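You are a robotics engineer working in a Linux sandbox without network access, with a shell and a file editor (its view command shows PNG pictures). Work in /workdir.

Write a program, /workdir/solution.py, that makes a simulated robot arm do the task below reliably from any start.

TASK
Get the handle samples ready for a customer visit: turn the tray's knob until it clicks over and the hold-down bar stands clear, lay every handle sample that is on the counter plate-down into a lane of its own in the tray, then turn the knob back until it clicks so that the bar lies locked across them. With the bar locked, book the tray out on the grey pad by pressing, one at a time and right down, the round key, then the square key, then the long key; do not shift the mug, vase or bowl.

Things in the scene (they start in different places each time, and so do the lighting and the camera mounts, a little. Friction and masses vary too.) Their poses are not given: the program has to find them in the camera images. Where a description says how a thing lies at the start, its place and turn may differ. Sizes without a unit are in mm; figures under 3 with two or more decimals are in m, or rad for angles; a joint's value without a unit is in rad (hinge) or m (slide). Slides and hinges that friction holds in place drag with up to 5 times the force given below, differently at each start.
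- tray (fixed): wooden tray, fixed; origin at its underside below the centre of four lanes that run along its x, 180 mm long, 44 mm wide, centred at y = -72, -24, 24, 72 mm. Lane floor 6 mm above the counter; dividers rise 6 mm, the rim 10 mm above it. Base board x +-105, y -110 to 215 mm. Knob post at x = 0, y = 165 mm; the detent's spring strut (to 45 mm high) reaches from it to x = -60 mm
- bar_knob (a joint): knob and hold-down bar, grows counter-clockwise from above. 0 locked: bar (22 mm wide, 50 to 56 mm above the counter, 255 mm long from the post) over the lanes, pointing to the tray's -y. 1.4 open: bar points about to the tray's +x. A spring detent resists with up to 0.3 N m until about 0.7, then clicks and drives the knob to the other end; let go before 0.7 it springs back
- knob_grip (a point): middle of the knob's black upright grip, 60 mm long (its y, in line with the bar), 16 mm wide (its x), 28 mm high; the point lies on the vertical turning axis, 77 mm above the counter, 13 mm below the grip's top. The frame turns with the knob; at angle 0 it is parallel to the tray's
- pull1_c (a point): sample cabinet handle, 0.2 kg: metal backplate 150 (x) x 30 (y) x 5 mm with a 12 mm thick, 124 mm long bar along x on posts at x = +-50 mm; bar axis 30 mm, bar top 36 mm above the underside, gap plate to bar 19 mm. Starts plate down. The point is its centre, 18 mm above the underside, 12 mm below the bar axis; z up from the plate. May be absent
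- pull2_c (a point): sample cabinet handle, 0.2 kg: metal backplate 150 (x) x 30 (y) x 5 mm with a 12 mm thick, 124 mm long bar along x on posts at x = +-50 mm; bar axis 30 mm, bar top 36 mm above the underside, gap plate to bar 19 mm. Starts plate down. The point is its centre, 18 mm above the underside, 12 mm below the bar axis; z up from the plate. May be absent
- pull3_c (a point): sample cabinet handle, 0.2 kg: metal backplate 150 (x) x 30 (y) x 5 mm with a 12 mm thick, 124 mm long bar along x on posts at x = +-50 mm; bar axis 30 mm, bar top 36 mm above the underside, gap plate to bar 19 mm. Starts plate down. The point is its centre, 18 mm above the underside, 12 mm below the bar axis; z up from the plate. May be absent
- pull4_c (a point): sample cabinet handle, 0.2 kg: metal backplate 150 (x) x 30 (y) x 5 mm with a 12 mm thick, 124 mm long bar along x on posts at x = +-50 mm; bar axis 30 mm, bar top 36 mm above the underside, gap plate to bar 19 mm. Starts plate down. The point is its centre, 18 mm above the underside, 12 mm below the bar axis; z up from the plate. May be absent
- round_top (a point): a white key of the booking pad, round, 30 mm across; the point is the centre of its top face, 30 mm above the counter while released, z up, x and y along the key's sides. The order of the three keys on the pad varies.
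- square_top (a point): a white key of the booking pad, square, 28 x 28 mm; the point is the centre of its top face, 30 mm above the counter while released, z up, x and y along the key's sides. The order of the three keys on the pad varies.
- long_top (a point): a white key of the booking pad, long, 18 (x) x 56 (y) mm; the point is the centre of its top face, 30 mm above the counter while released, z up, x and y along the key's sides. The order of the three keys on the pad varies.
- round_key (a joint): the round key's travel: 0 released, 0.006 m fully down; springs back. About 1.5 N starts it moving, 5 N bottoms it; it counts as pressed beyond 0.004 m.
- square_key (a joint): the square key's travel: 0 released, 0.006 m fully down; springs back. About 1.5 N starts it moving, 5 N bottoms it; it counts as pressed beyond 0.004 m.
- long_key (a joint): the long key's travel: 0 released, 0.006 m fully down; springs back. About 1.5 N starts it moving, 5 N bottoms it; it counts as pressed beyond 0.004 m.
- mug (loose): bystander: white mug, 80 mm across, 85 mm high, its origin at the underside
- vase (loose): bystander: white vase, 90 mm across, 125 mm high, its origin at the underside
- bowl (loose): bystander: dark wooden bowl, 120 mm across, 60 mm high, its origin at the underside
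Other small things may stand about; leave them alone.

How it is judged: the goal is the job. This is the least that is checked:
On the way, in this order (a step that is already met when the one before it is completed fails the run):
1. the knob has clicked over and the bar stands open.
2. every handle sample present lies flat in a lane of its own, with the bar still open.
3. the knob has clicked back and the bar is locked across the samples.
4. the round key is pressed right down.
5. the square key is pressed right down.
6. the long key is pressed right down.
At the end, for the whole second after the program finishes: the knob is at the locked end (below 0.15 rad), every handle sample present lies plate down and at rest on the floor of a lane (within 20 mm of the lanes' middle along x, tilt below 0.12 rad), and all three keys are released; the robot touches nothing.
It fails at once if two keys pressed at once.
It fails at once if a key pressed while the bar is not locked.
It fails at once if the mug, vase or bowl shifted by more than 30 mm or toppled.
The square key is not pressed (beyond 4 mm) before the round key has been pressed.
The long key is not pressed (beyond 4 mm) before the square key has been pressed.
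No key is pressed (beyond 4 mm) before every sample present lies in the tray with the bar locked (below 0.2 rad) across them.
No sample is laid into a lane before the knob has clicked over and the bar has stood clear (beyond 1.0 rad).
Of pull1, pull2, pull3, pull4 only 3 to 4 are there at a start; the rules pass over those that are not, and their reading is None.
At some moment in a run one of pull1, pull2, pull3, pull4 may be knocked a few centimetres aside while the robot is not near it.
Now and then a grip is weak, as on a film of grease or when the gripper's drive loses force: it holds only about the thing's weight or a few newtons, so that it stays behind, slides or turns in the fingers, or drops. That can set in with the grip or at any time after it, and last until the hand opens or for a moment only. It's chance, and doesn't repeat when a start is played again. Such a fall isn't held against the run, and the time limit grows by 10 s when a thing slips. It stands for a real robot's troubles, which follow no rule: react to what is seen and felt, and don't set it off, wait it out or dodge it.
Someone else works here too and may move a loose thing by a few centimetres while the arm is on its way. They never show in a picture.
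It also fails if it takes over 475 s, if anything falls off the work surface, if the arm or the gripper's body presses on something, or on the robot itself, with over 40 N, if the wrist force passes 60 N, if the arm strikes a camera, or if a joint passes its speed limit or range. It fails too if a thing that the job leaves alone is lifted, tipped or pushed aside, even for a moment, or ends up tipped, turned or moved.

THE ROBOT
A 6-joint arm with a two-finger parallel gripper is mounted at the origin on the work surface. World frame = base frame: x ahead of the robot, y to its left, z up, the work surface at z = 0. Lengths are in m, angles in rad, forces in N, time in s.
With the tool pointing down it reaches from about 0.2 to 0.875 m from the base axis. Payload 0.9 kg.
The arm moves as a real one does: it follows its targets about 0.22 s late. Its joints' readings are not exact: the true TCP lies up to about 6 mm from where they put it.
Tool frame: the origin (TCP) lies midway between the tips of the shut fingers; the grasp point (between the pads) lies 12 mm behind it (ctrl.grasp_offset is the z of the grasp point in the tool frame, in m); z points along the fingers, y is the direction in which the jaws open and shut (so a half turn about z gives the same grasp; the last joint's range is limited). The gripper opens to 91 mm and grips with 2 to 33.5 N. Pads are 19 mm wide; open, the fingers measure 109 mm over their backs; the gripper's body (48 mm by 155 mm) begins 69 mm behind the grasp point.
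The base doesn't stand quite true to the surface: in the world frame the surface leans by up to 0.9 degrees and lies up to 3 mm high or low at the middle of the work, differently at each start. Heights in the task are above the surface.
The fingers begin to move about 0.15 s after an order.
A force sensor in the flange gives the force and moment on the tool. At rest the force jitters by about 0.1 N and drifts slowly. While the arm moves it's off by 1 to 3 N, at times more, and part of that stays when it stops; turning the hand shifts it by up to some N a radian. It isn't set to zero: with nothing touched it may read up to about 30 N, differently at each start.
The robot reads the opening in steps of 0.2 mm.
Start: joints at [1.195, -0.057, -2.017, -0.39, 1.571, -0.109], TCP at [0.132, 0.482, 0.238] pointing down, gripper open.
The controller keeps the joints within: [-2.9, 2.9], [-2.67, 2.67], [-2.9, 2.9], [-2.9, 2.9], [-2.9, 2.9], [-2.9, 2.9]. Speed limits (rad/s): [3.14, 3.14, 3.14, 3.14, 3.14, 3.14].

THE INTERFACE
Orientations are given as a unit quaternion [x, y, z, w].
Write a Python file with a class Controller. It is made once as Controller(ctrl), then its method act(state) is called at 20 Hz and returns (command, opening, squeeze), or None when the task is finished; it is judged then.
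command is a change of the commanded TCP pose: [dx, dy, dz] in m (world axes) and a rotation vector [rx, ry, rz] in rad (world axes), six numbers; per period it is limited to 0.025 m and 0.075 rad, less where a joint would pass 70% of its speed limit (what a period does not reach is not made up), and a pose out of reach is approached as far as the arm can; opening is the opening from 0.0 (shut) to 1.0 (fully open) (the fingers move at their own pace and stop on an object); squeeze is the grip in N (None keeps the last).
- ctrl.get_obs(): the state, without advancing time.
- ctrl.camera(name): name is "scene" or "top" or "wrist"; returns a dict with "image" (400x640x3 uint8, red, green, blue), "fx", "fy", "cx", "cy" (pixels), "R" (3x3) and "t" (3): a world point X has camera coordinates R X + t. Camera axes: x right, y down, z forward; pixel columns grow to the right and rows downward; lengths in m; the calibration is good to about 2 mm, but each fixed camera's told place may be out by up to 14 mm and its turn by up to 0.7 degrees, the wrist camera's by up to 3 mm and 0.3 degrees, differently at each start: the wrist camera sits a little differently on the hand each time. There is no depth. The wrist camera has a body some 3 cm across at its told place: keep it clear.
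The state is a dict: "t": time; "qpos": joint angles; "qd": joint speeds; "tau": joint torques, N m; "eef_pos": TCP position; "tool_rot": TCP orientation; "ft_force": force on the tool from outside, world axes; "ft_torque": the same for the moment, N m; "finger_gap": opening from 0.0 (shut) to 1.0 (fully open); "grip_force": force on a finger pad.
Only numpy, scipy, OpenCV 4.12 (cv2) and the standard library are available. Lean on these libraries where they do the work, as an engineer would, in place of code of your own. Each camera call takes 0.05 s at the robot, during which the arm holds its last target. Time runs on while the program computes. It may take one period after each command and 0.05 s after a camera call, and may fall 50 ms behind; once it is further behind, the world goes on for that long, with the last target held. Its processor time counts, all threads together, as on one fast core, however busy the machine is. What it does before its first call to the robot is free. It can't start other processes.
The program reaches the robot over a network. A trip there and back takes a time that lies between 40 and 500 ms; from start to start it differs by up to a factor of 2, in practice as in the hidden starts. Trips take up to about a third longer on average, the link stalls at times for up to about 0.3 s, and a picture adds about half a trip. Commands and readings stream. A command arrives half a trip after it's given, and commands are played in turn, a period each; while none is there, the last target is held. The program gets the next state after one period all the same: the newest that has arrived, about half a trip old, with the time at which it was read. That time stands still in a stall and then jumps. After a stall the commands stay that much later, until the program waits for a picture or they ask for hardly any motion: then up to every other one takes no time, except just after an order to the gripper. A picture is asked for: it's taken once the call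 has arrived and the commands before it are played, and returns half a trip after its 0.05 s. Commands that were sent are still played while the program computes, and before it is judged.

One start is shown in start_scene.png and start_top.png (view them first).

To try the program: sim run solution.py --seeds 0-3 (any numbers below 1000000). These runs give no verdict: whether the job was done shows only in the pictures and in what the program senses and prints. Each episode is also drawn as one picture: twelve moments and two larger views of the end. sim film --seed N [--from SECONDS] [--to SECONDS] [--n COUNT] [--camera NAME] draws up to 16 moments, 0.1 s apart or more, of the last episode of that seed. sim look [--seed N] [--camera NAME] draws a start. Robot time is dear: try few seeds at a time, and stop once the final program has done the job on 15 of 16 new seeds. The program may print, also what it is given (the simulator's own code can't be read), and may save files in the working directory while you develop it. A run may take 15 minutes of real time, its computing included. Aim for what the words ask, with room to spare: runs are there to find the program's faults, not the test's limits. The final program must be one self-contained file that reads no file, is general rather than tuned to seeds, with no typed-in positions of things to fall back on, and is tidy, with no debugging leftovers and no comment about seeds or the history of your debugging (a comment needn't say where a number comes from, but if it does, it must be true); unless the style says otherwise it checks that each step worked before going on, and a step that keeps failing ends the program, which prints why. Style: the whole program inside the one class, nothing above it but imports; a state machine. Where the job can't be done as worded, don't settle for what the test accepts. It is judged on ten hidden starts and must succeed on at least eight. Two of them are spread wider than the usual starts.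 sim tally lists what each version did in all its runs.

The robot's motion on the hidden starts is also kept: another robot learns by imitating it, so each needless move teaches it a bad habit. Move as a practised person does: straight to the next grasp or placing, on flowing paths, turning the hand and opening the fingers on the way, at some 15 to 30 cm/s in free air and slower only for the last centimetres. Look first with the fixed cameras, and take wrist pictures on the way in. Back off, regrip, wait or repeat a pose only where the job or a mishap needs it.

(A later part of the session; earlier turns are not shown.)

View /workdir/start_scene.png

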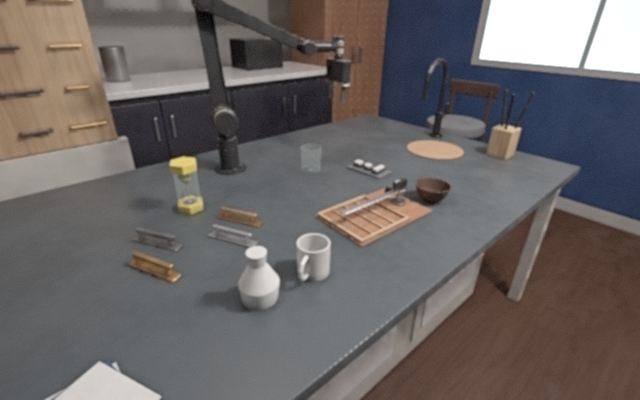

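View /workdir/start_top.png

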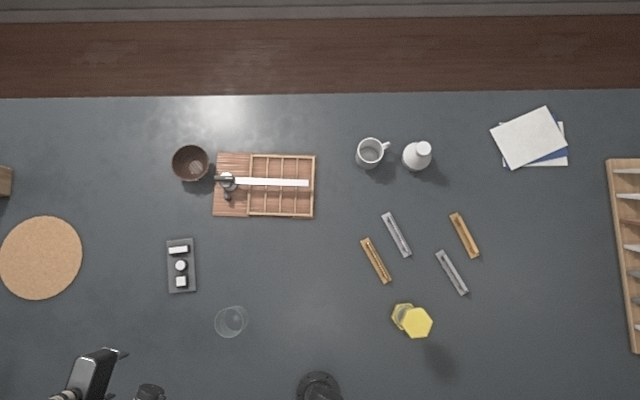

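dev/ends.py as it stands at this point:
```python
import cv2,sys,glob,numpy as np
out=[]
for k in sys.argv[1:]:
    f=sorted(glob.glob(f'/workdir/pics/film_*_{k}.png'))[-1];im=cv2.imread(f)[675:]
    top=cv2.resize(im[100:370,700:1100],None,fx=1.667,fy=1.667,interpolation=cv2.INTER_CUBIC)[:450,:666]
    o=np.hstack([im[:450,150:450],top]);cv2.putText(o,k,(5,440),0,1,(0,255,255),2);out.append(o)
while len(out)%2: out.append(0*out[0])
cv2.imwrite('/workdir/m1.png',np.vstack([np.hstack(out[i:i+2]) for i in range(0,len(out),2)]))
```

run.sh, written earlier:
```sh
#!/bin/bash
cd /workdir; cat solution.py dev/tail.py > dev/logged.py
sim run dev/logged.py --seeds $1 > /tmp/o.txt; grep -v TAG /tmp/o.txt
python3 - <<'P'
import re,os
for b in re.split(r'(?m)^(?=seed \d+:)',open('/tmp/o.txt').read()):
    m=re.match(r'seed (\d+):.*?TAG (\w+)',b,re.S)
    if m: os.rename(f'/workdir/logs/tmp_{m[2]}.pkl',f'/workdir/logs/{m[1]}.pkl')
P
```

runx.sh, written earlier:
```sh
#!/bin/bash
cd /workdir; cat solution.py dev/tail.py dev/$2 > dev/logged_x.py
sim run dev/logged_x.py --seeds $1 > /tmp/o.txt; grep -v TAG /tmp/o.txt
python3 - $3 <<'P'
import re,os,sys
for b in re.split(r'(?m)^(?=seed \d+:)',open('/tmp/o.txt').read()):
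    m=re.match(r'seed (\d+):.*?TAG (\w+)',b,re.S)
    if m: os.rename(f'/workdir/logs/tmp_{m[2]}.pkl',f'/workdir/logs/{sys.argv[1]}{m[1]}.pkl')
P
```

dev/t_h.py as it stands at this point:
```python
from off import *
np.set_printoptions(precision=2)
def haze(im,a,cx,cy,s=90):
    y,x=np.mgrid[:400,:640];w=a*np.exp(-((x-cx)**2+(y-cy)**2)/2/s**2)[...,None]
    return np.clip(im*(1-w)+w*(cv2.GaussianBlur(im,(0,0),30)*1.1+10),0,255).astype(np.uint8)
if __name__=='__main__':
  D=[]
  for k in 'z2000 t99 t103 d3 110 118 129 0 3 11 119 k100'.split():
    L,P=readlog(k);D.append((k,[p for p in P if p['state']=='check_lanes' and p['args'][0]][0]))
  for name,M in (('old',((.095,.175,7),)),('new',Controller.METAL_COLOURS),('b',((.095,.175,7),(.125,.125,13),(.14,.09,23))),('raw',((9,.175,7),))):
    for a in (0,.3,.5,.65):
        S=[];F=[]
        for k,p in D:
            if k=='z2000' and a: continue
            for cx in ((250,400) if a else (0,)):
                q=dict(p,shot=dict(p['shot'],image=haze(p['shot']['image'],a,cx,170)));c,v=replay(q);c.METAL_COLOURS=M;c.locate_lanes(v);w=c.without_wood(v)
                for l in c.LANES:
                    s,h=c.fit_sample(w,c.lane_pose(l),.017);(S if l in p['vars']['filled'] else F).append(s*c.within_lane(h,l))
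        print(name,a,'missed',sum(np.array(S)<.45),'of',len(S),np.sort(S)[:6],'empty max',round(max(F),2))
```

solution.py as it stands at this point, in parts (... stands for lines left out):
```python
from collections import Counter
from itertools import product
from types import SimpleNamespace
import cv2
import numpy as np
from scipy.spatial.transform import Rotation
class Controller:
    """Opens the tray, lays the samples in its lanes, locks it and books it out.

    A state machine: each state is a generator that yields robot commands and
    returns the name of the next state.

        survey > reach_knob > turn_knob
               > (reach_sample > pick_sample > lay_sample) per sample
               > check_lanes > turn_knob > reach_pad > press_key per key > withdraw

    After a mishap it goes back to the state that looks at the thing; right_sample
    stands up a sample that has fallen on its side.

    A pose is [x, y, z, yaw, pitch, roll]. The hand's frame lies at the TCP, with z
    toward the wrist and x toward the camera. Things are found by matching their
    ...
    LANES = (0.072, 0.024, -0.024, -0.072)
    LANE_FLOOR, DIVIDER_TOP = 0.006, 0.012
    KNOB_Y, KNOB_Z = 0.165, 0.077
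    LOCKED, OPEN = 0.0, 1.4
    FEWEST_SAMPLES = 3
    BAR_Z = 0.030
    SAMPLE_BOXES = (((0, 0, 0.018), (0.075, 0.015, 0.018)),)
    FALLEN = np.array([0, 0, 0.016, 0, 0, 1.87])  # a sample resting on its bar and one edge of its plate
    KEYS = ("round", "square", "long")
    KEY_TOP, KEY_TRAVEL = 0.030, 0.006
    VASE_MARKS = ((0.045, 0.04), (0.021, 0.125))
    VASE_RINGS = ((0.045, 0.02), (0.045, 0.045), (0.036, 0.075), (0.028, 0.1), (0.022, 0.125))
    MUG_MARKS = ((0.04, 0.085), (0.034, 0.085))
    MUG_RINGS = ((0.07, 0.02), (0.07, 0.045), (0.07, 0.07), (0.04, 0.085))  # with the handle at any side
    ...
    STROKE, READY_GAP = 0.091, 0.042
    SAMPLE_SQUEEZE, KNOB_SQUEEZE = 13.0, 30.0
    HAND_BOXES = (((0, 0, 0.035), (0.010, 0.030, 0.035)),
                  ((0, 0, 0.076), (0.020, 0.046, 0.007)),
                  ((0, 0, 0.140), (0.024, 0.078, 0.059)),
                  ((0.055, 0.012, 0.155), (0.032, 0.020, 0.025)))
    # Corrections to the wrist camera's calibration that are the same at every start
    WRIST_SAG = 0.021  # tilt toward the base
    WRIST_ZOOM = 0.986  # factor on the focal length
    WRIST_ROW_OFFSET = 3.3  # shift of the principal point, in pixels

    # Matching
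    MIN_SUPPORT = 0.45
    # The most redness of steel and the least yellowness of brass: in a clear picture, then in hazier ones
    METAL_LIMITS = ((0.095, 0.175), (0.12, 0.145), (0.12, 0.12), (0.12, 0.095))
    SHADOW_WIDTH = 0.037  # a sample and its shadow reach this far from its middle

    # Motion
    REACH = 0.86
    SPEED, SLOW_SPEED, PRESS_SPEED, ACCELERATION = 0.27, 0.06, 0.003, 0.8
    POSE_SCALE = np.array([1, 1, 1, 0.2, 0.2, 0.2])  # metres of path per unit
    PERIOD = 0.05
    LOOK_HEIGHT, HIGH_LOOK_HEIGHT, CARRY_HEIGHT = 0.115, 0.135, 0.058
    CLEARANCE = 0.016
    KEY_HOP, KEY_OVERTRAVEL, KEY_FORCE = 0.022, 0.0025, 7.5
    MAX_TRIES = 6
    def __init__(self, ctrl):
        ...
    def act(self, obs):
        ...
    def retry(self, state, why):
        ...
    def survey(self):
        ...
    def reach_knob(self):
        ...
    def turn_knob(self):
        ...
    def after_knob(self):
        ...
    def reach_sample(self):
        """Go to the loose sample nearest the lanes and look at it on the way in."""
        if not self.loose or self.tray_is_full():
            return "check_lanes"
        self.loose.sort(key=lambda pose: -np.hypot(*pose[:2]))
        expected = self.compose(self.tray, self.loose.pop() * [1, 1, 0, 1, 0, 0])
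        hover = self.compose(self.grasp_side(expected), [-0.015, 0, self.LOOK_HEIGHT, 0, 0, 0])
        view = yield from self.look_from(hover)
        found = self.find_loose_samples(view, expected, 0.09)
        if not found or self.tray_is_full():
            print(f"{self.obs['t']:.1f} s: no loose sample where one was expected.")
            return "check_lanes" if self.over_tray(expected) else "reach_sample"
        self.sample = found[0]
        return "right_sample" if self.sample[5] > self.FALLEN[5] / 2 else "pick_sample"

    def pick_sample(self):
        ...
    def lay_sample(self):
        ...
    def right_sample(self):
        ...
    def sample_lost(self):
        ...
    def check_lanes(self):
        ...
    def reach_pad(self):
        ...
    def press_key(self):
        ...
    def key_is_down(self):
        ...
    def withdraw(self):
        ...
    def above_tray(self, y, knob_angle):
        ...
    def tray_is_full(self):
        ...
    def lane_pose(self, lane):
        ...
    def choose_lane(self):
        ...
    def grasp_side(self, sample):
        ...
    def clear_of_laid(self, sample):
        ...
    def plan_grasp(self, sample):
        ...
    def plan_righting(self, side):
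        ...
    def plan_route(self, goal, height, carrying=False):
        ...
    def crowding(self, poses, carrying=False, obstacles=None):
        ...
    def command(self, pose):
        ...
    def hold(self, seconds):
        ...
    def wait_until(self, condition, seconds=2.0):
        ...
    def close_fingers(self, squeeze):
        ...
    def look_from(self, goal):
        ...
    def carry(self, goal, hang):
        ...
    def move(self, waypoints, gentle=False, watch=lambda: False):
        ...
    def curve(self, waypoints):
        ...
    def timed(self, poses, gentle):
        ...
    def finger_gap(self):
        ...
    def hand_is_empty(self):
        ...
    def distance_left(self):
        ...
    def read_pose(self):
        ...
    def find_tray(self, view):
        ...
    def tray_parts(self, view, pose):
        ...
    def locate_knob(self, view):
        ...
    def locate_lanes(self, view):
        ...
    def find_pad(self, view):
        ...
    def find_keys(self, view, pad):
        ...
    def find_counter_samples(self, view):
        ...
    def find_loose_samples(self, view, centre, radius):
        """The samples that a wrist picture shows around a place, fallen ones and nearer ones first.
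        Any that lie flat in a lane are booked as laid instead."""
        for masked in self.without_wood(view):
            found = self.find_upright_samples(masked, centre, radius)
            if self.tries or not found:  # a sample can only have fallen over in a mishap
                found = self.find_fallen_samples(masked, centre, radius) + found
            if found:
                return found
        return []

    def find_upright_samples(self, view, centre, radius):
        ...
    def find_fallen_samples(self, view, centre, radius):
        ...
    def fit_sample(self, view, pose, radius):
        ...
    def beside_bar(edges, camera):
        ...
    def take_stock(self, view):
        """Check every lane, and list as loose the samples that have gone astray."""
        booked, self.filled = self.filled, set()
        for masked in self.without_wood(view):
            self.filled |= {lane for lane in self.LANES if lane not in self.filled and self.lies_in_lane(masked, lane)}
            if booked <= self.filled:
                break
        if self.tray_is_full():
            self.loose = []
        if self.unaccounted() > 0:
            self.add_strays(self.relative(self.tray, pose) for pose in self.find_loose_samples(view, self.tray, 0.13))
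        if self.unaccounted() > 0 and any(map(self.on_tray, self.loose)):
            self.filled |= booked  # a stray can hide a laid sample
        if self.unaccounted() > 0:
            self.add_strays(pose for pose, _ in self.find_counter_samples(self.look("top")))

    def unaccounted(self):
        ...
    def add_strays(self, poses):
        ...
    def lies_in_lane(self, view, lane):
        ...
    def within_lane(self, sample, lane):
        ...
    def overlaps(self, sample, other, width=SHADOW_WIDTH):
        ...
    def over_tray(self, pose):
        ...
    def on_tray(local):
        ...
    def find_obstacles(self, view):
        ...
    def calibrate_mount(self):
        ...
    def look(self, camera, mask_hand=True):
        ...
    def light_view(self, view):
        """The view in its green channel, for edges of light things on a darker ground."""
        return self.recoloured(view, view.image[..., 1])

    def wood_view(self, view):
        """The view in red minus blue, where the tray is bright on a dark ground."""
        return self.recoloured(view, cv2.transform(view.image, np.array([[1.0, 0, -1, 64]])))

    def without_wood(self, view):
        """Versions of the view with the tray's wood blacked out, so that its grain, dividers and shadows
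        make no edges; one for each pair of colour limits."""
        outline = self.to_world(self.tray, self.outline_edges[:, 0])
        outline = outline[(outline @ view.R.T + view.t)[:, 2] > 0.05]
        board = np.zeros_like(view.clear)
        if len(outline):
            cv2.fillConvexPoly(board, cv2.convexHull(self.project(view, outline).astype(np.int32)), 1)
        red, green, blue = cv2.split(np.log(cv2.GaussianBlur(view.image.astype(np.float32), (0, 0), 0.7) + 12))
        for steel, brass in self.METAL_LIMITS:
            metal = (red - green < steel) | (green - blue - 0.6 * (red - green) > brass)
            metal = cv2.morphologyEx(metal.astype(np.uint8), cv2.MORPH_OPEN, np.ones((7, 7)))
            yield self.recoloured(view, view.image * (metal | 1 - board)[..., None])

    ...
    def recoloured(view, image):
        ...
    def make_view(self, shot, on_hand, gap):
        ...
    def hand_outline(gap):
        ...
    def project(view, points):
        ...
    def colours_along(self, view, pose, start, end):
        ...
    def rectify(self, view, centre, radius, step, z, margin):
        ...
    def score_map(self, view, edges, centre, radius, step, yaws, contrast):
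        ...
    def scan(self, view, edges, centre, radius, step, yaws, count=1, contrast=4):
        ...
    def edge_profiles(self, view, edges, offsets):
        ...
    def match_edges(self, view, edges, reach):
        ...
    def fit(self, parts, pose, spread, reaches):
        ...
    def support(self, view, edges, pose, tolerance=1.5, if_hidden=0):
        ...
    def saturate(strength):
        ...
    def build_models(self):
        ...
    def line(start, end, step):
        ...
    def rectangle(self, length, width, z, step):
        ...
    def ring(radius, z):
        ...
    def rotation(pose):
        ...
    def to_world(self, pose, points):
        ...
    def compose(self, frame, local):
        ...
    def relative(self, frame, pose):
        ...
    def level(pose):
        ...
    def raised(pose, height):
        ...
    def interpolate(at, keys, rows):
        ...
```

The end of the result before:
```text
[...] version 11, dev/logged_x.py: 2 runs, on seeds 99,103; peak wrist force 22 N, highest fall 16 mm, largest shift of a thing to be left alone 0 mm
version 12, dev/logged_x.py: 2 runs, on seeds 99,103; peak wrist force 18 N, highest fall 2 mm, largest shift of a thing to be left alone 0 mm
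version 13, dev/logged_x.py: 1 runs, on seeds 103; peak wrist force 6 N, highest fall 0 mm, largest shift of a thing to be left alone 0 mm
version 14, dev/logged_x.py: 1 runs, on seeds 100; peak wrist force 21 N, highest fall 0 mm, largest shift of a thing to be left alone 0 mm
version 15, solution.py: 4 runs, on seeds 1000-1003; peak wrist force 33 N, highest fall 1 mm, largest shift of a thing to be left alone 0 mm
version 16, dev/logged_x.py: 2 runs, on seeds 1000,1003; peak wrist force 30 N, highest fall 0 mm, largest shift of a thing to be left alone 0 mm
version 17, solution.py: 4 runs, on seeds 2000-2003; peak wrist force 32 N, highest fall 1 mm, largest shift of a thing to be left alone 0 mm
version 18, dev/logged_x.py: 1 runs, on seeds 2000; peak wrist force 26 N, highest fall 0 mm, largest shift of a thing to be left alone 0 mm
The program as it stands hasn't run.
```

```bash
cd /workdir && python3 - <<'P'
s=open('solution.py').read()
def rep(a,b):
    global s
    assert s.count(a)==1,a
    s=s.replace(a,b)
rep('''    # The most redness of steel and the least yellowness of brass: in a clear picture, then in hazier ones
    METAL_LIMITS = ((0.095, 0.175), (0.12, 0.145), (0.12, 0.12), (0.12, 0.095))
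''','''    METAL_LIMITS = (0.095, 0.175)  # the most redness of steel and the least yellowness of brass
    HAZY_METAL_LIMITS = ((0.12, 0.145), (0.12, 0.12))  # the same, seen through a smudge on the lens
''')
rep('''        for masked in self.without_wood(view):
            found = self.find_upright_samples(masked, centre, radius)
            if self.tries or not found:  # a sample can only have fallen over in a mishap
                found = self.find_fallen_samples(masked, centre, radius) + found
            if found:
                return found
        return []
''','''        masked = self.without_wood(view, *self.METAL_LIMITS)
        found = self.find_upright_samples(masked, centre, radius)
        if self.tries or not found:  # a sample can only have fallen over in a mishap
            found = self.find_fallen_samples(masked, centre, radius) + found
        return found
''')
rep('''        booked, self.filled = self.filled, set()
        for masked in self.without_wood(view):
            self.filled |= {lane for lane in self.LANES if lane not in self.filled and self.lies_in_lane(masked, lane)}
            if booked <= self.filled:
                break
''','''        booked, masked = self.filled, self.without_wood(view, *self.METAL_LIMITS)
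        self.filled = {lane for lane in self.LANES if self.lies_in_lane(masked, lane)}
        for lane in booked - self.filled:
            if (any(self.lies_in_lane(self.without_wood(view, *limits), lane) for limits in self.HAZY_METAL_LIMITS)
                    and not self.find_fallen_samples(masked, self.lane_pose(lane), 0.02)):
                self.filled.add(lane)
''')
rep('''            self.add_strays(pose for pose, _ in self.find_counter_samples(self.look("top")))
''','''            self.add_strays(pose for pose, score in self.find_counter_samples(self.look("top")) if score > 0.68)
''')
rep('''    def without_wood(self, view):
        """Versions of the view with the tray's wood blacked out, so that its grain, dividers and shadows
        make no edges; one for each pair of colour limits."""
''','''    def without_wood(self, view, steel, brass):
        """The view with the tray's wood blacked out, so that its grain, dividers and shadows make no edges."""
''')
rep('''        for steel, brass in self.METAL_LIMITS:
            metal = (red - green < steel) | (green - blue - 0.6 * (red - green) > brass)
            metal = cv2.morphologyEx(metal.astype(np.uint8), cv2.MORPH_OPEN, np.ones((7, 7)))
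            yield self.recoloured(view, view.image * (metal | 1 - board)[..., None])
''','''        metal = (red - green < steel) | (green - blue - 0.6 * (red - green) > brass)
        metal = cv2.morphologyEx(metal.astype(np.uint8), cv2.MORPH_OPEN, np.ones((7, 7)))
        return self.recoloured(view, view.image * (metal | 1 - board)[..., None])
''')
open('solution.py','w').write(s)
P
cat dev/t_h.py | head -40
cat > dev/t_h4.py <<'P'
from t_h import *
from multiprocessing import Pool
def stock(c,v):
    c.look=lambda *a,**k:(_ for _ in ()).throw(KeyError)
    try: c.take_stock(v)
    except KeyError: pass
    return c.filled
def one(k):
    L,P=readlog(k);p=[p for p in P if p['state']=='check_lanes' and p['args'][0]][0];R=[];im=p['shot']['image']
    tint=lambda g:np.clip(im*np.array(g),0,255).astype(np.uint8)
    V=[('clear',im)]+[('tint',tint(g)) for g in((1.025,1,.975),(.975,1,1.025),(1,1.02,1),(1,.98,1))]
    V+=[(f'h{a}',haze(im,a*(.4 if k=='z2000' else 1),cx,170)) for a in(.3,.5,.65,.75) for cx in(250,320,400)]
    for n,i in V:
        c,v=replay(dict(p,shot=dict(p['shot'],image=i)));c.filled=set(c.filled);c.loose=list(c.loose);b=set(c.filled);c.locate_lanes(v)
        f=stock(c,v)
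        R+=[(k,n,f==b and not c.loose,sorted(b-f),sorted(f-b),len(c.loose))]
    return R
with Pool(4) as p: R=sum(p.map(one,'z2000 t99 t103 d3 110 118 129 0 3 11 119 k100'.split()),[])
print(len(R),[r for r in R if not r[2]])
for k,I in(('t99',(4,8)),('t103',(4,8)),('d95',(12,14))):
    L,P=readlog(k)
    for i in I:
        c,v=replay(P[i]);c.filled=set(c.LANES[:3]);c.loose=[];print(k,i,P[i]['state'],sorted(P[i]['vars']['filled']),sorted(stock(c,v)),np.round(c.loose,3))
P
cd dev && python3 t_h4.py
```

```text
from off import *
np.set_printoptions(precision=2)
def haze(im,a,cx,cy,s=90):
    y,x=np.mgrid[:400,:640];w=a*np.exp(-((x-cx)**2+(y-cy)**2)/2/s**2)[...,None]
    return np.clip(im*(1-w)+w*(cv2.GaussianBlur(im,(0,0),30)*1.1+10),0,255).astype(np.uint8)
if __name__=='__main__':
  D=[]
  for k in 'z2000 t99 t103 d3 110 118 129 0 3 11 119 k100'.split():
    L,P=readlog(k);D.append((k,[p for p in P if p['state']=='check_lanes' and p['args'][0]][0]))
  for name,M in (('old',((.095,.175,7),)),('new',Controller.METAL_COLOURS),('b',((.095,.175,7),(.125,.125,13),(.14,.09,23))),('raw',((9,.175,7),))):
    for a in (0,.3,.5,.65):
        S=[];F=[]
        for k,p in D:
            if k=='z2000' and a: continue
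            for cx in ((250,400) if a else (0,)):
                q=dict(p,shot=dict(p['shot'],image=haze(p['shot']['image'],a,cx,170)));c,v=replay(q);c.METAL_COLOURS=M;c.locate_lanes(v);w=c.without_wood(v)
                for l in c.LANES:
                    s,h=c.fit_sample(w,c.lane_pose(l),.017);(S if l in p['vars']['filled'] else F).append(s*c.within_lane(h,l))
        print(name,a,'missed',sum(np.array(S)<.45),'of',len(S),np.sort(S)[:6],'empty max',round(max(F),2))
204 [('z2000', 'tint', False, [0.024], [], 0)]
t99 4 reach_sample [] [-0.024, 0.024, 0.072] [[-0.    0.05  0.02 -0.    0.    1.8 ]]
t99 8 reach_sample [0.024, 0.072] [-0.024, 0.024, 0.072] [[ 0.   -0.04  0.02 -0.    0.    1.79]]
t103 4 reach_sample [] [-0.024, 0.024, 0.072] [[-0.    0.    0.02 -0.    0.    1.79]]
t103 8 reach_sample [-0.024, 0.024] [-0.024, 0.024] [[-0.   -0.09  0.02 -0.    0.    1.88]]
d95 12 check_lanes [-0.072, 0.024, 0.072] [-0.072, 0.024, 0.072] [[-0.    0.04  0.01 -0.02  0.    0.01]]
d95 14 check_lanes [-0.072, 0.024, 0.072] [-0.072, 0.024, 0.072] [[ 0.   -0.01  0.02 -3.14  0.    1.74]]
```

```bash
cd /workdir && grep -n "dbg" solution.py; awk 'length>120{print FILENAME": "FNR}' solution.py; python3 -m pyflakes solution.py 2>&1 | head; dev/runx.sh 100 tail_knob.py k; dev/run.sh 2000
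```

```text
seed 100: ran (64.08 s, 2.16 s of it while the program computed)
  peaks (forces smoothed over 0.04 s; joint_speed as a share of its limit): {'wrist_N': 20.87, 'joint_speed': 0.42}; upsets: ['pull4 knocked at 7.6 s']
  printed:
    10.1 s: the knob did not click open; trying again.
    49.1 s: the knob did not click shut; trying again.
    The samples are locked in the tray and the tray is booked out.
seed 100 drawn, picture: /workdir/pics/film_181_100.png
1 run
seed 2000: ran (57.89 s, 1.53 s of it while the program computed)
  peaks (forces smoothed over 0.04 s; joint_speed as a share of its limit): {'wrist_N': 27.67, 'joint_speed': 0.43}; upsets: ['pull1 was moved 18 mm at 12.0 s', 'pull2 knocked at 50.6 s']
  printed:
    The samples are locked in the tray and the tray is booked out.
seed 2000 drawn, picture: /workdir/pics/film_182_2000.png
1 run
```

```bash
cd /workdir && python3 dev/ends.py 100 2000
```

View /workdir/m1.png

View /workdir/pics/film_181_100.png

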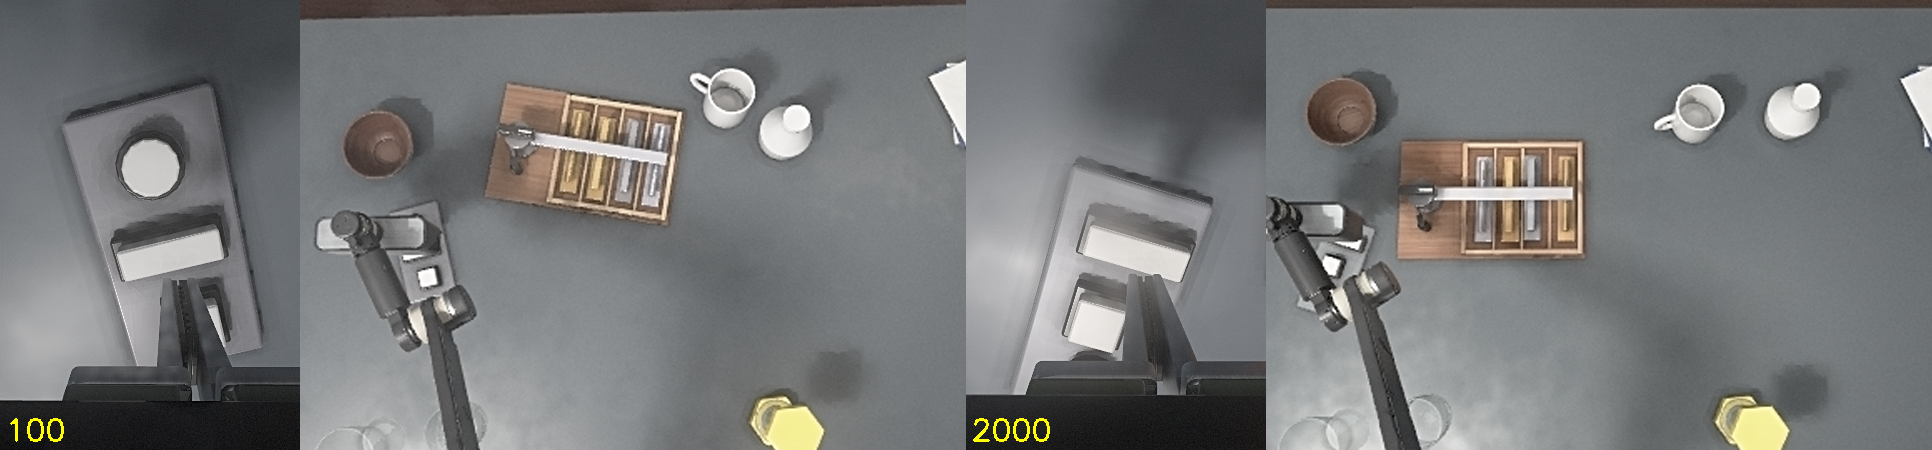

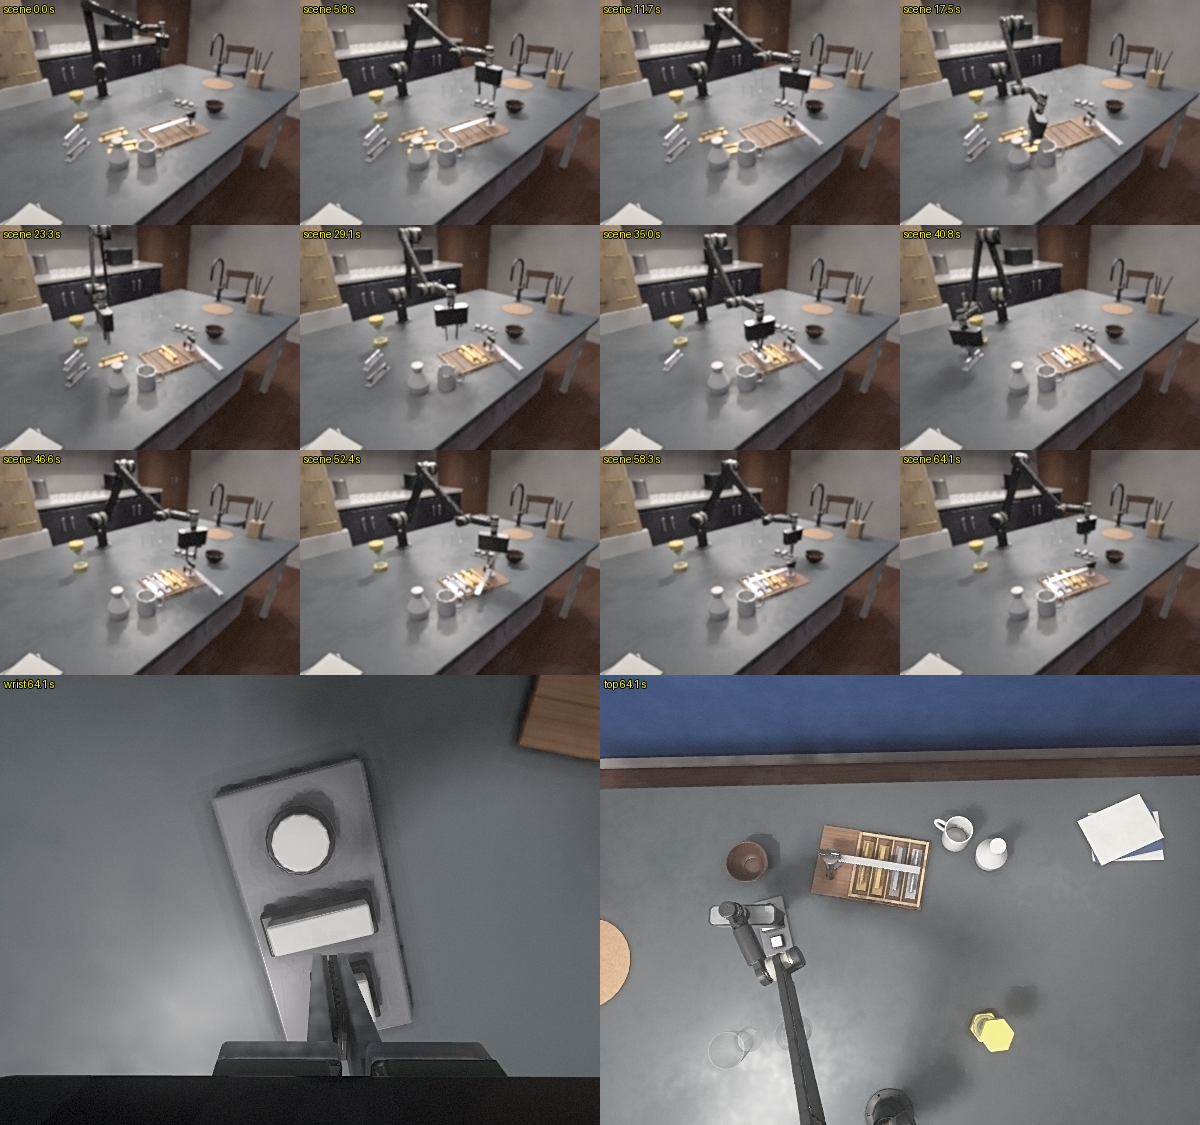

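```bash
cd /workdir && md5sum solution.py && sim run solution.py --seeds 3000-3003 && python3 dev/ends.py 3000 3001 3002 3003
```

View /workdir/m1.png

```text
40aeed2393f0867c76da8dae3ab7279a  solution.py
seed 3000: ran (61.68 s, 1.64 s of it while the program computed)
  peaks (forces smoothed over 0.04 s; joint_speed as a share of its limit): {'wrist_N': 19.86, 'joint_speed': 0.46}; upsets: ['pull1 was moved 17 mm at 11.3 s']
  printed:
    36.9 s: sample 4 slipped from the fingers; trying again.
    The samples are locked in the tray and the tray is booked out.
seed 3001: ran (54.26 s, 1.45 s of it while the program computed)
  peaks (forces smoothed over 0.04 s; joint_speed as a share of its limit): {'wrist_N': 24.71, 'joint_speed': 0.45}; upsets: ['pull1 knocked at 49.6 s']
  printed:
    The samples are locked in the tray and the tray is booked out.
seed 3002: ran (60.89 s, 1.38 s of it while the program computed)
  peaks (forces smoothed over 0.04 s; joint_speed as a share of its limit): {'wrist_N': 25.93, 'joint_speed': 0.47}; upsets: ['pull3 knocked at 9.3 s']
  printed:
    The samples are locked in the tray and the tray is booked out.
seed 3003: ran (57.69 s, 1.49 s of it while the program computed)
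  peaks (forces smoothed over 0.04 s; joint_speed as a share of its limit): {'wrist_N': 22.4, 'joint_speed': 0.43}; upsets: ['pull4 knocked at 45.6 s']
  printed:
    The samples are locked in the tray and the tray is booked out.
seed 3000 drawn, picture: /workdir/pics/film_186_3000.png
seed 3001 drawn, picture: /workdir/pics/film_186_3001.png
seed 3002 drawn, picture: /workdir/pics/film_186_3002.png
seed 3003 drawn, picture: /workdir/pics/film_186_3003.png
4 run
```

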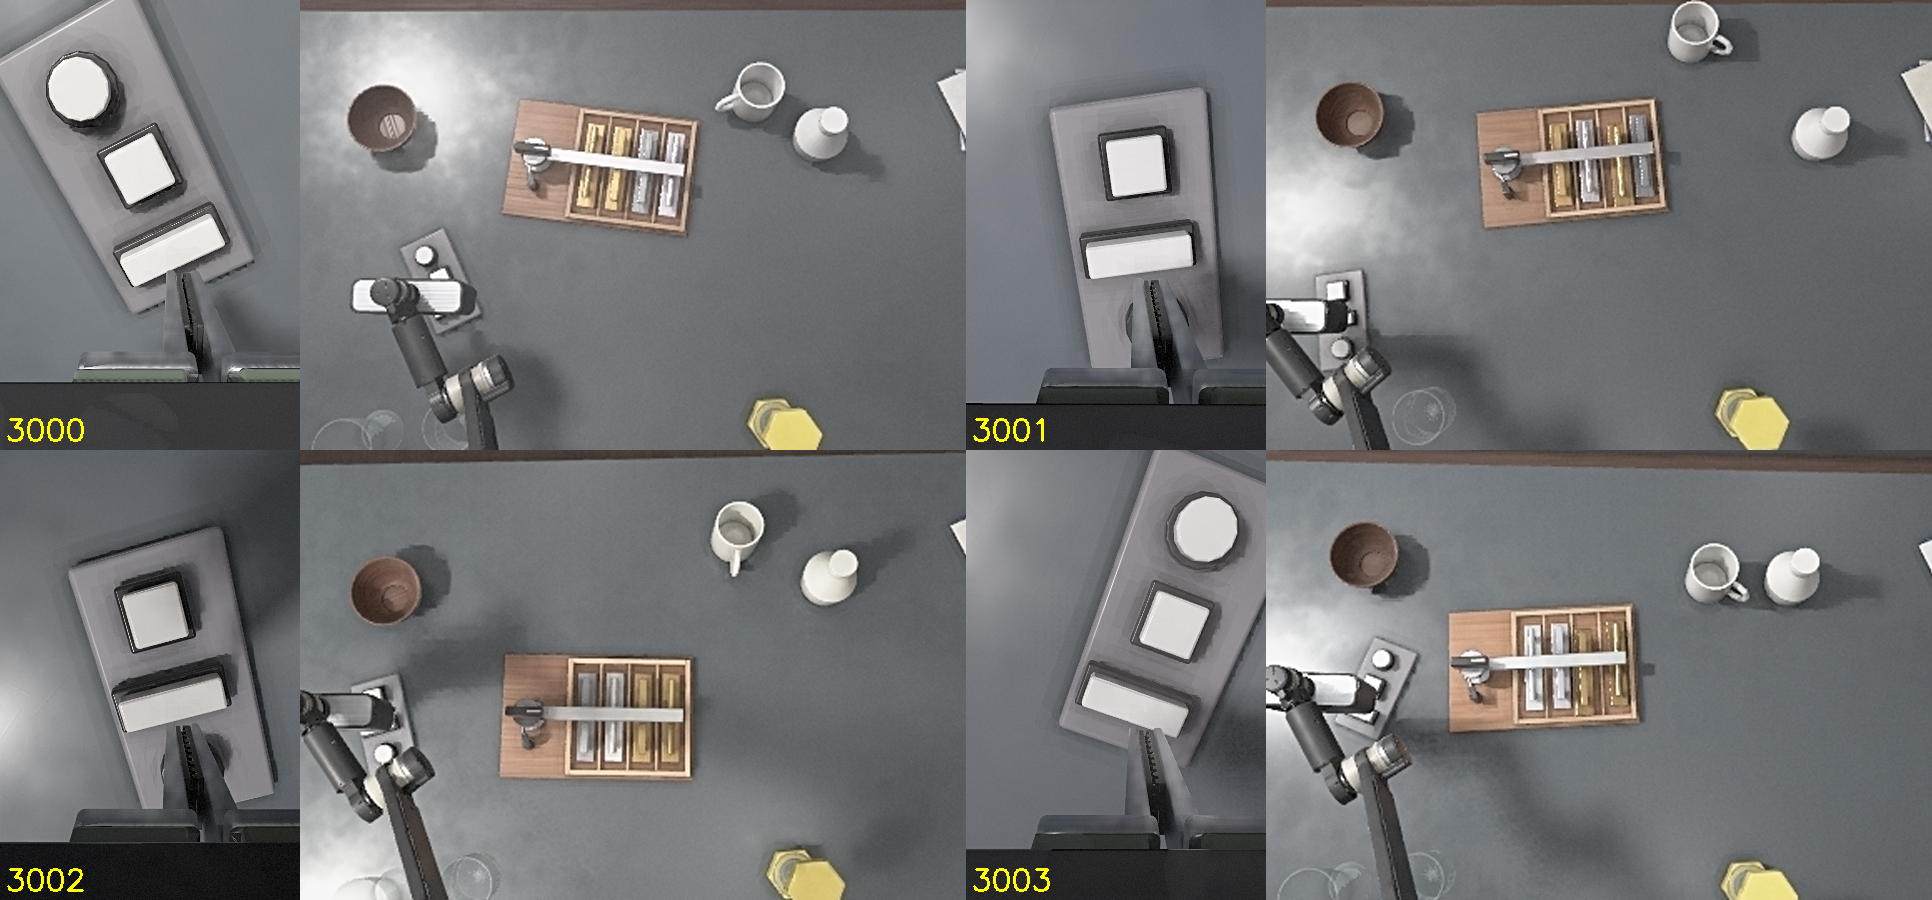

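```bash
cd /workdir && sim film --seed 3001 --from 49 --to 54.2 --n 2 --camera top; sim film --seed 3003 --from 45 --to 57.6 --n 2 --camera top;  sim film --seed 3001 --from 49 --to 54.2 --n 2 --camera scene; sim film --seed 3003 --from 45 --to 57.6 --n 2 --camera scene; ls -t pics | head -5; python3 -c "
import cv2,glob,os
for f in sorted(glob.glob('pics/*'),key=os.path.getmtime)[-4:]: print(f,cv2.imread(f).shape)"
```

```text
picture: /workdir/pics/part_6_3001.png
picture: /workdir/pics/part_7_3003.png
picture: /workdir/pics/part_8_3001.png
picture: /workdir/pics/part_9_3003.png
part_9_3003.png
part_8_3001.png
part_7_3003.png
part_6_3001.png
film_186_3003.png
pics/part_6_3001.png (450, 1200, 3)
pics/part_7_3003.png (450, 1200, 3)
pics/part_8_3001.png (450, 1200, 3)
pics/part_9_3003.png (450, 1200, 3)
```

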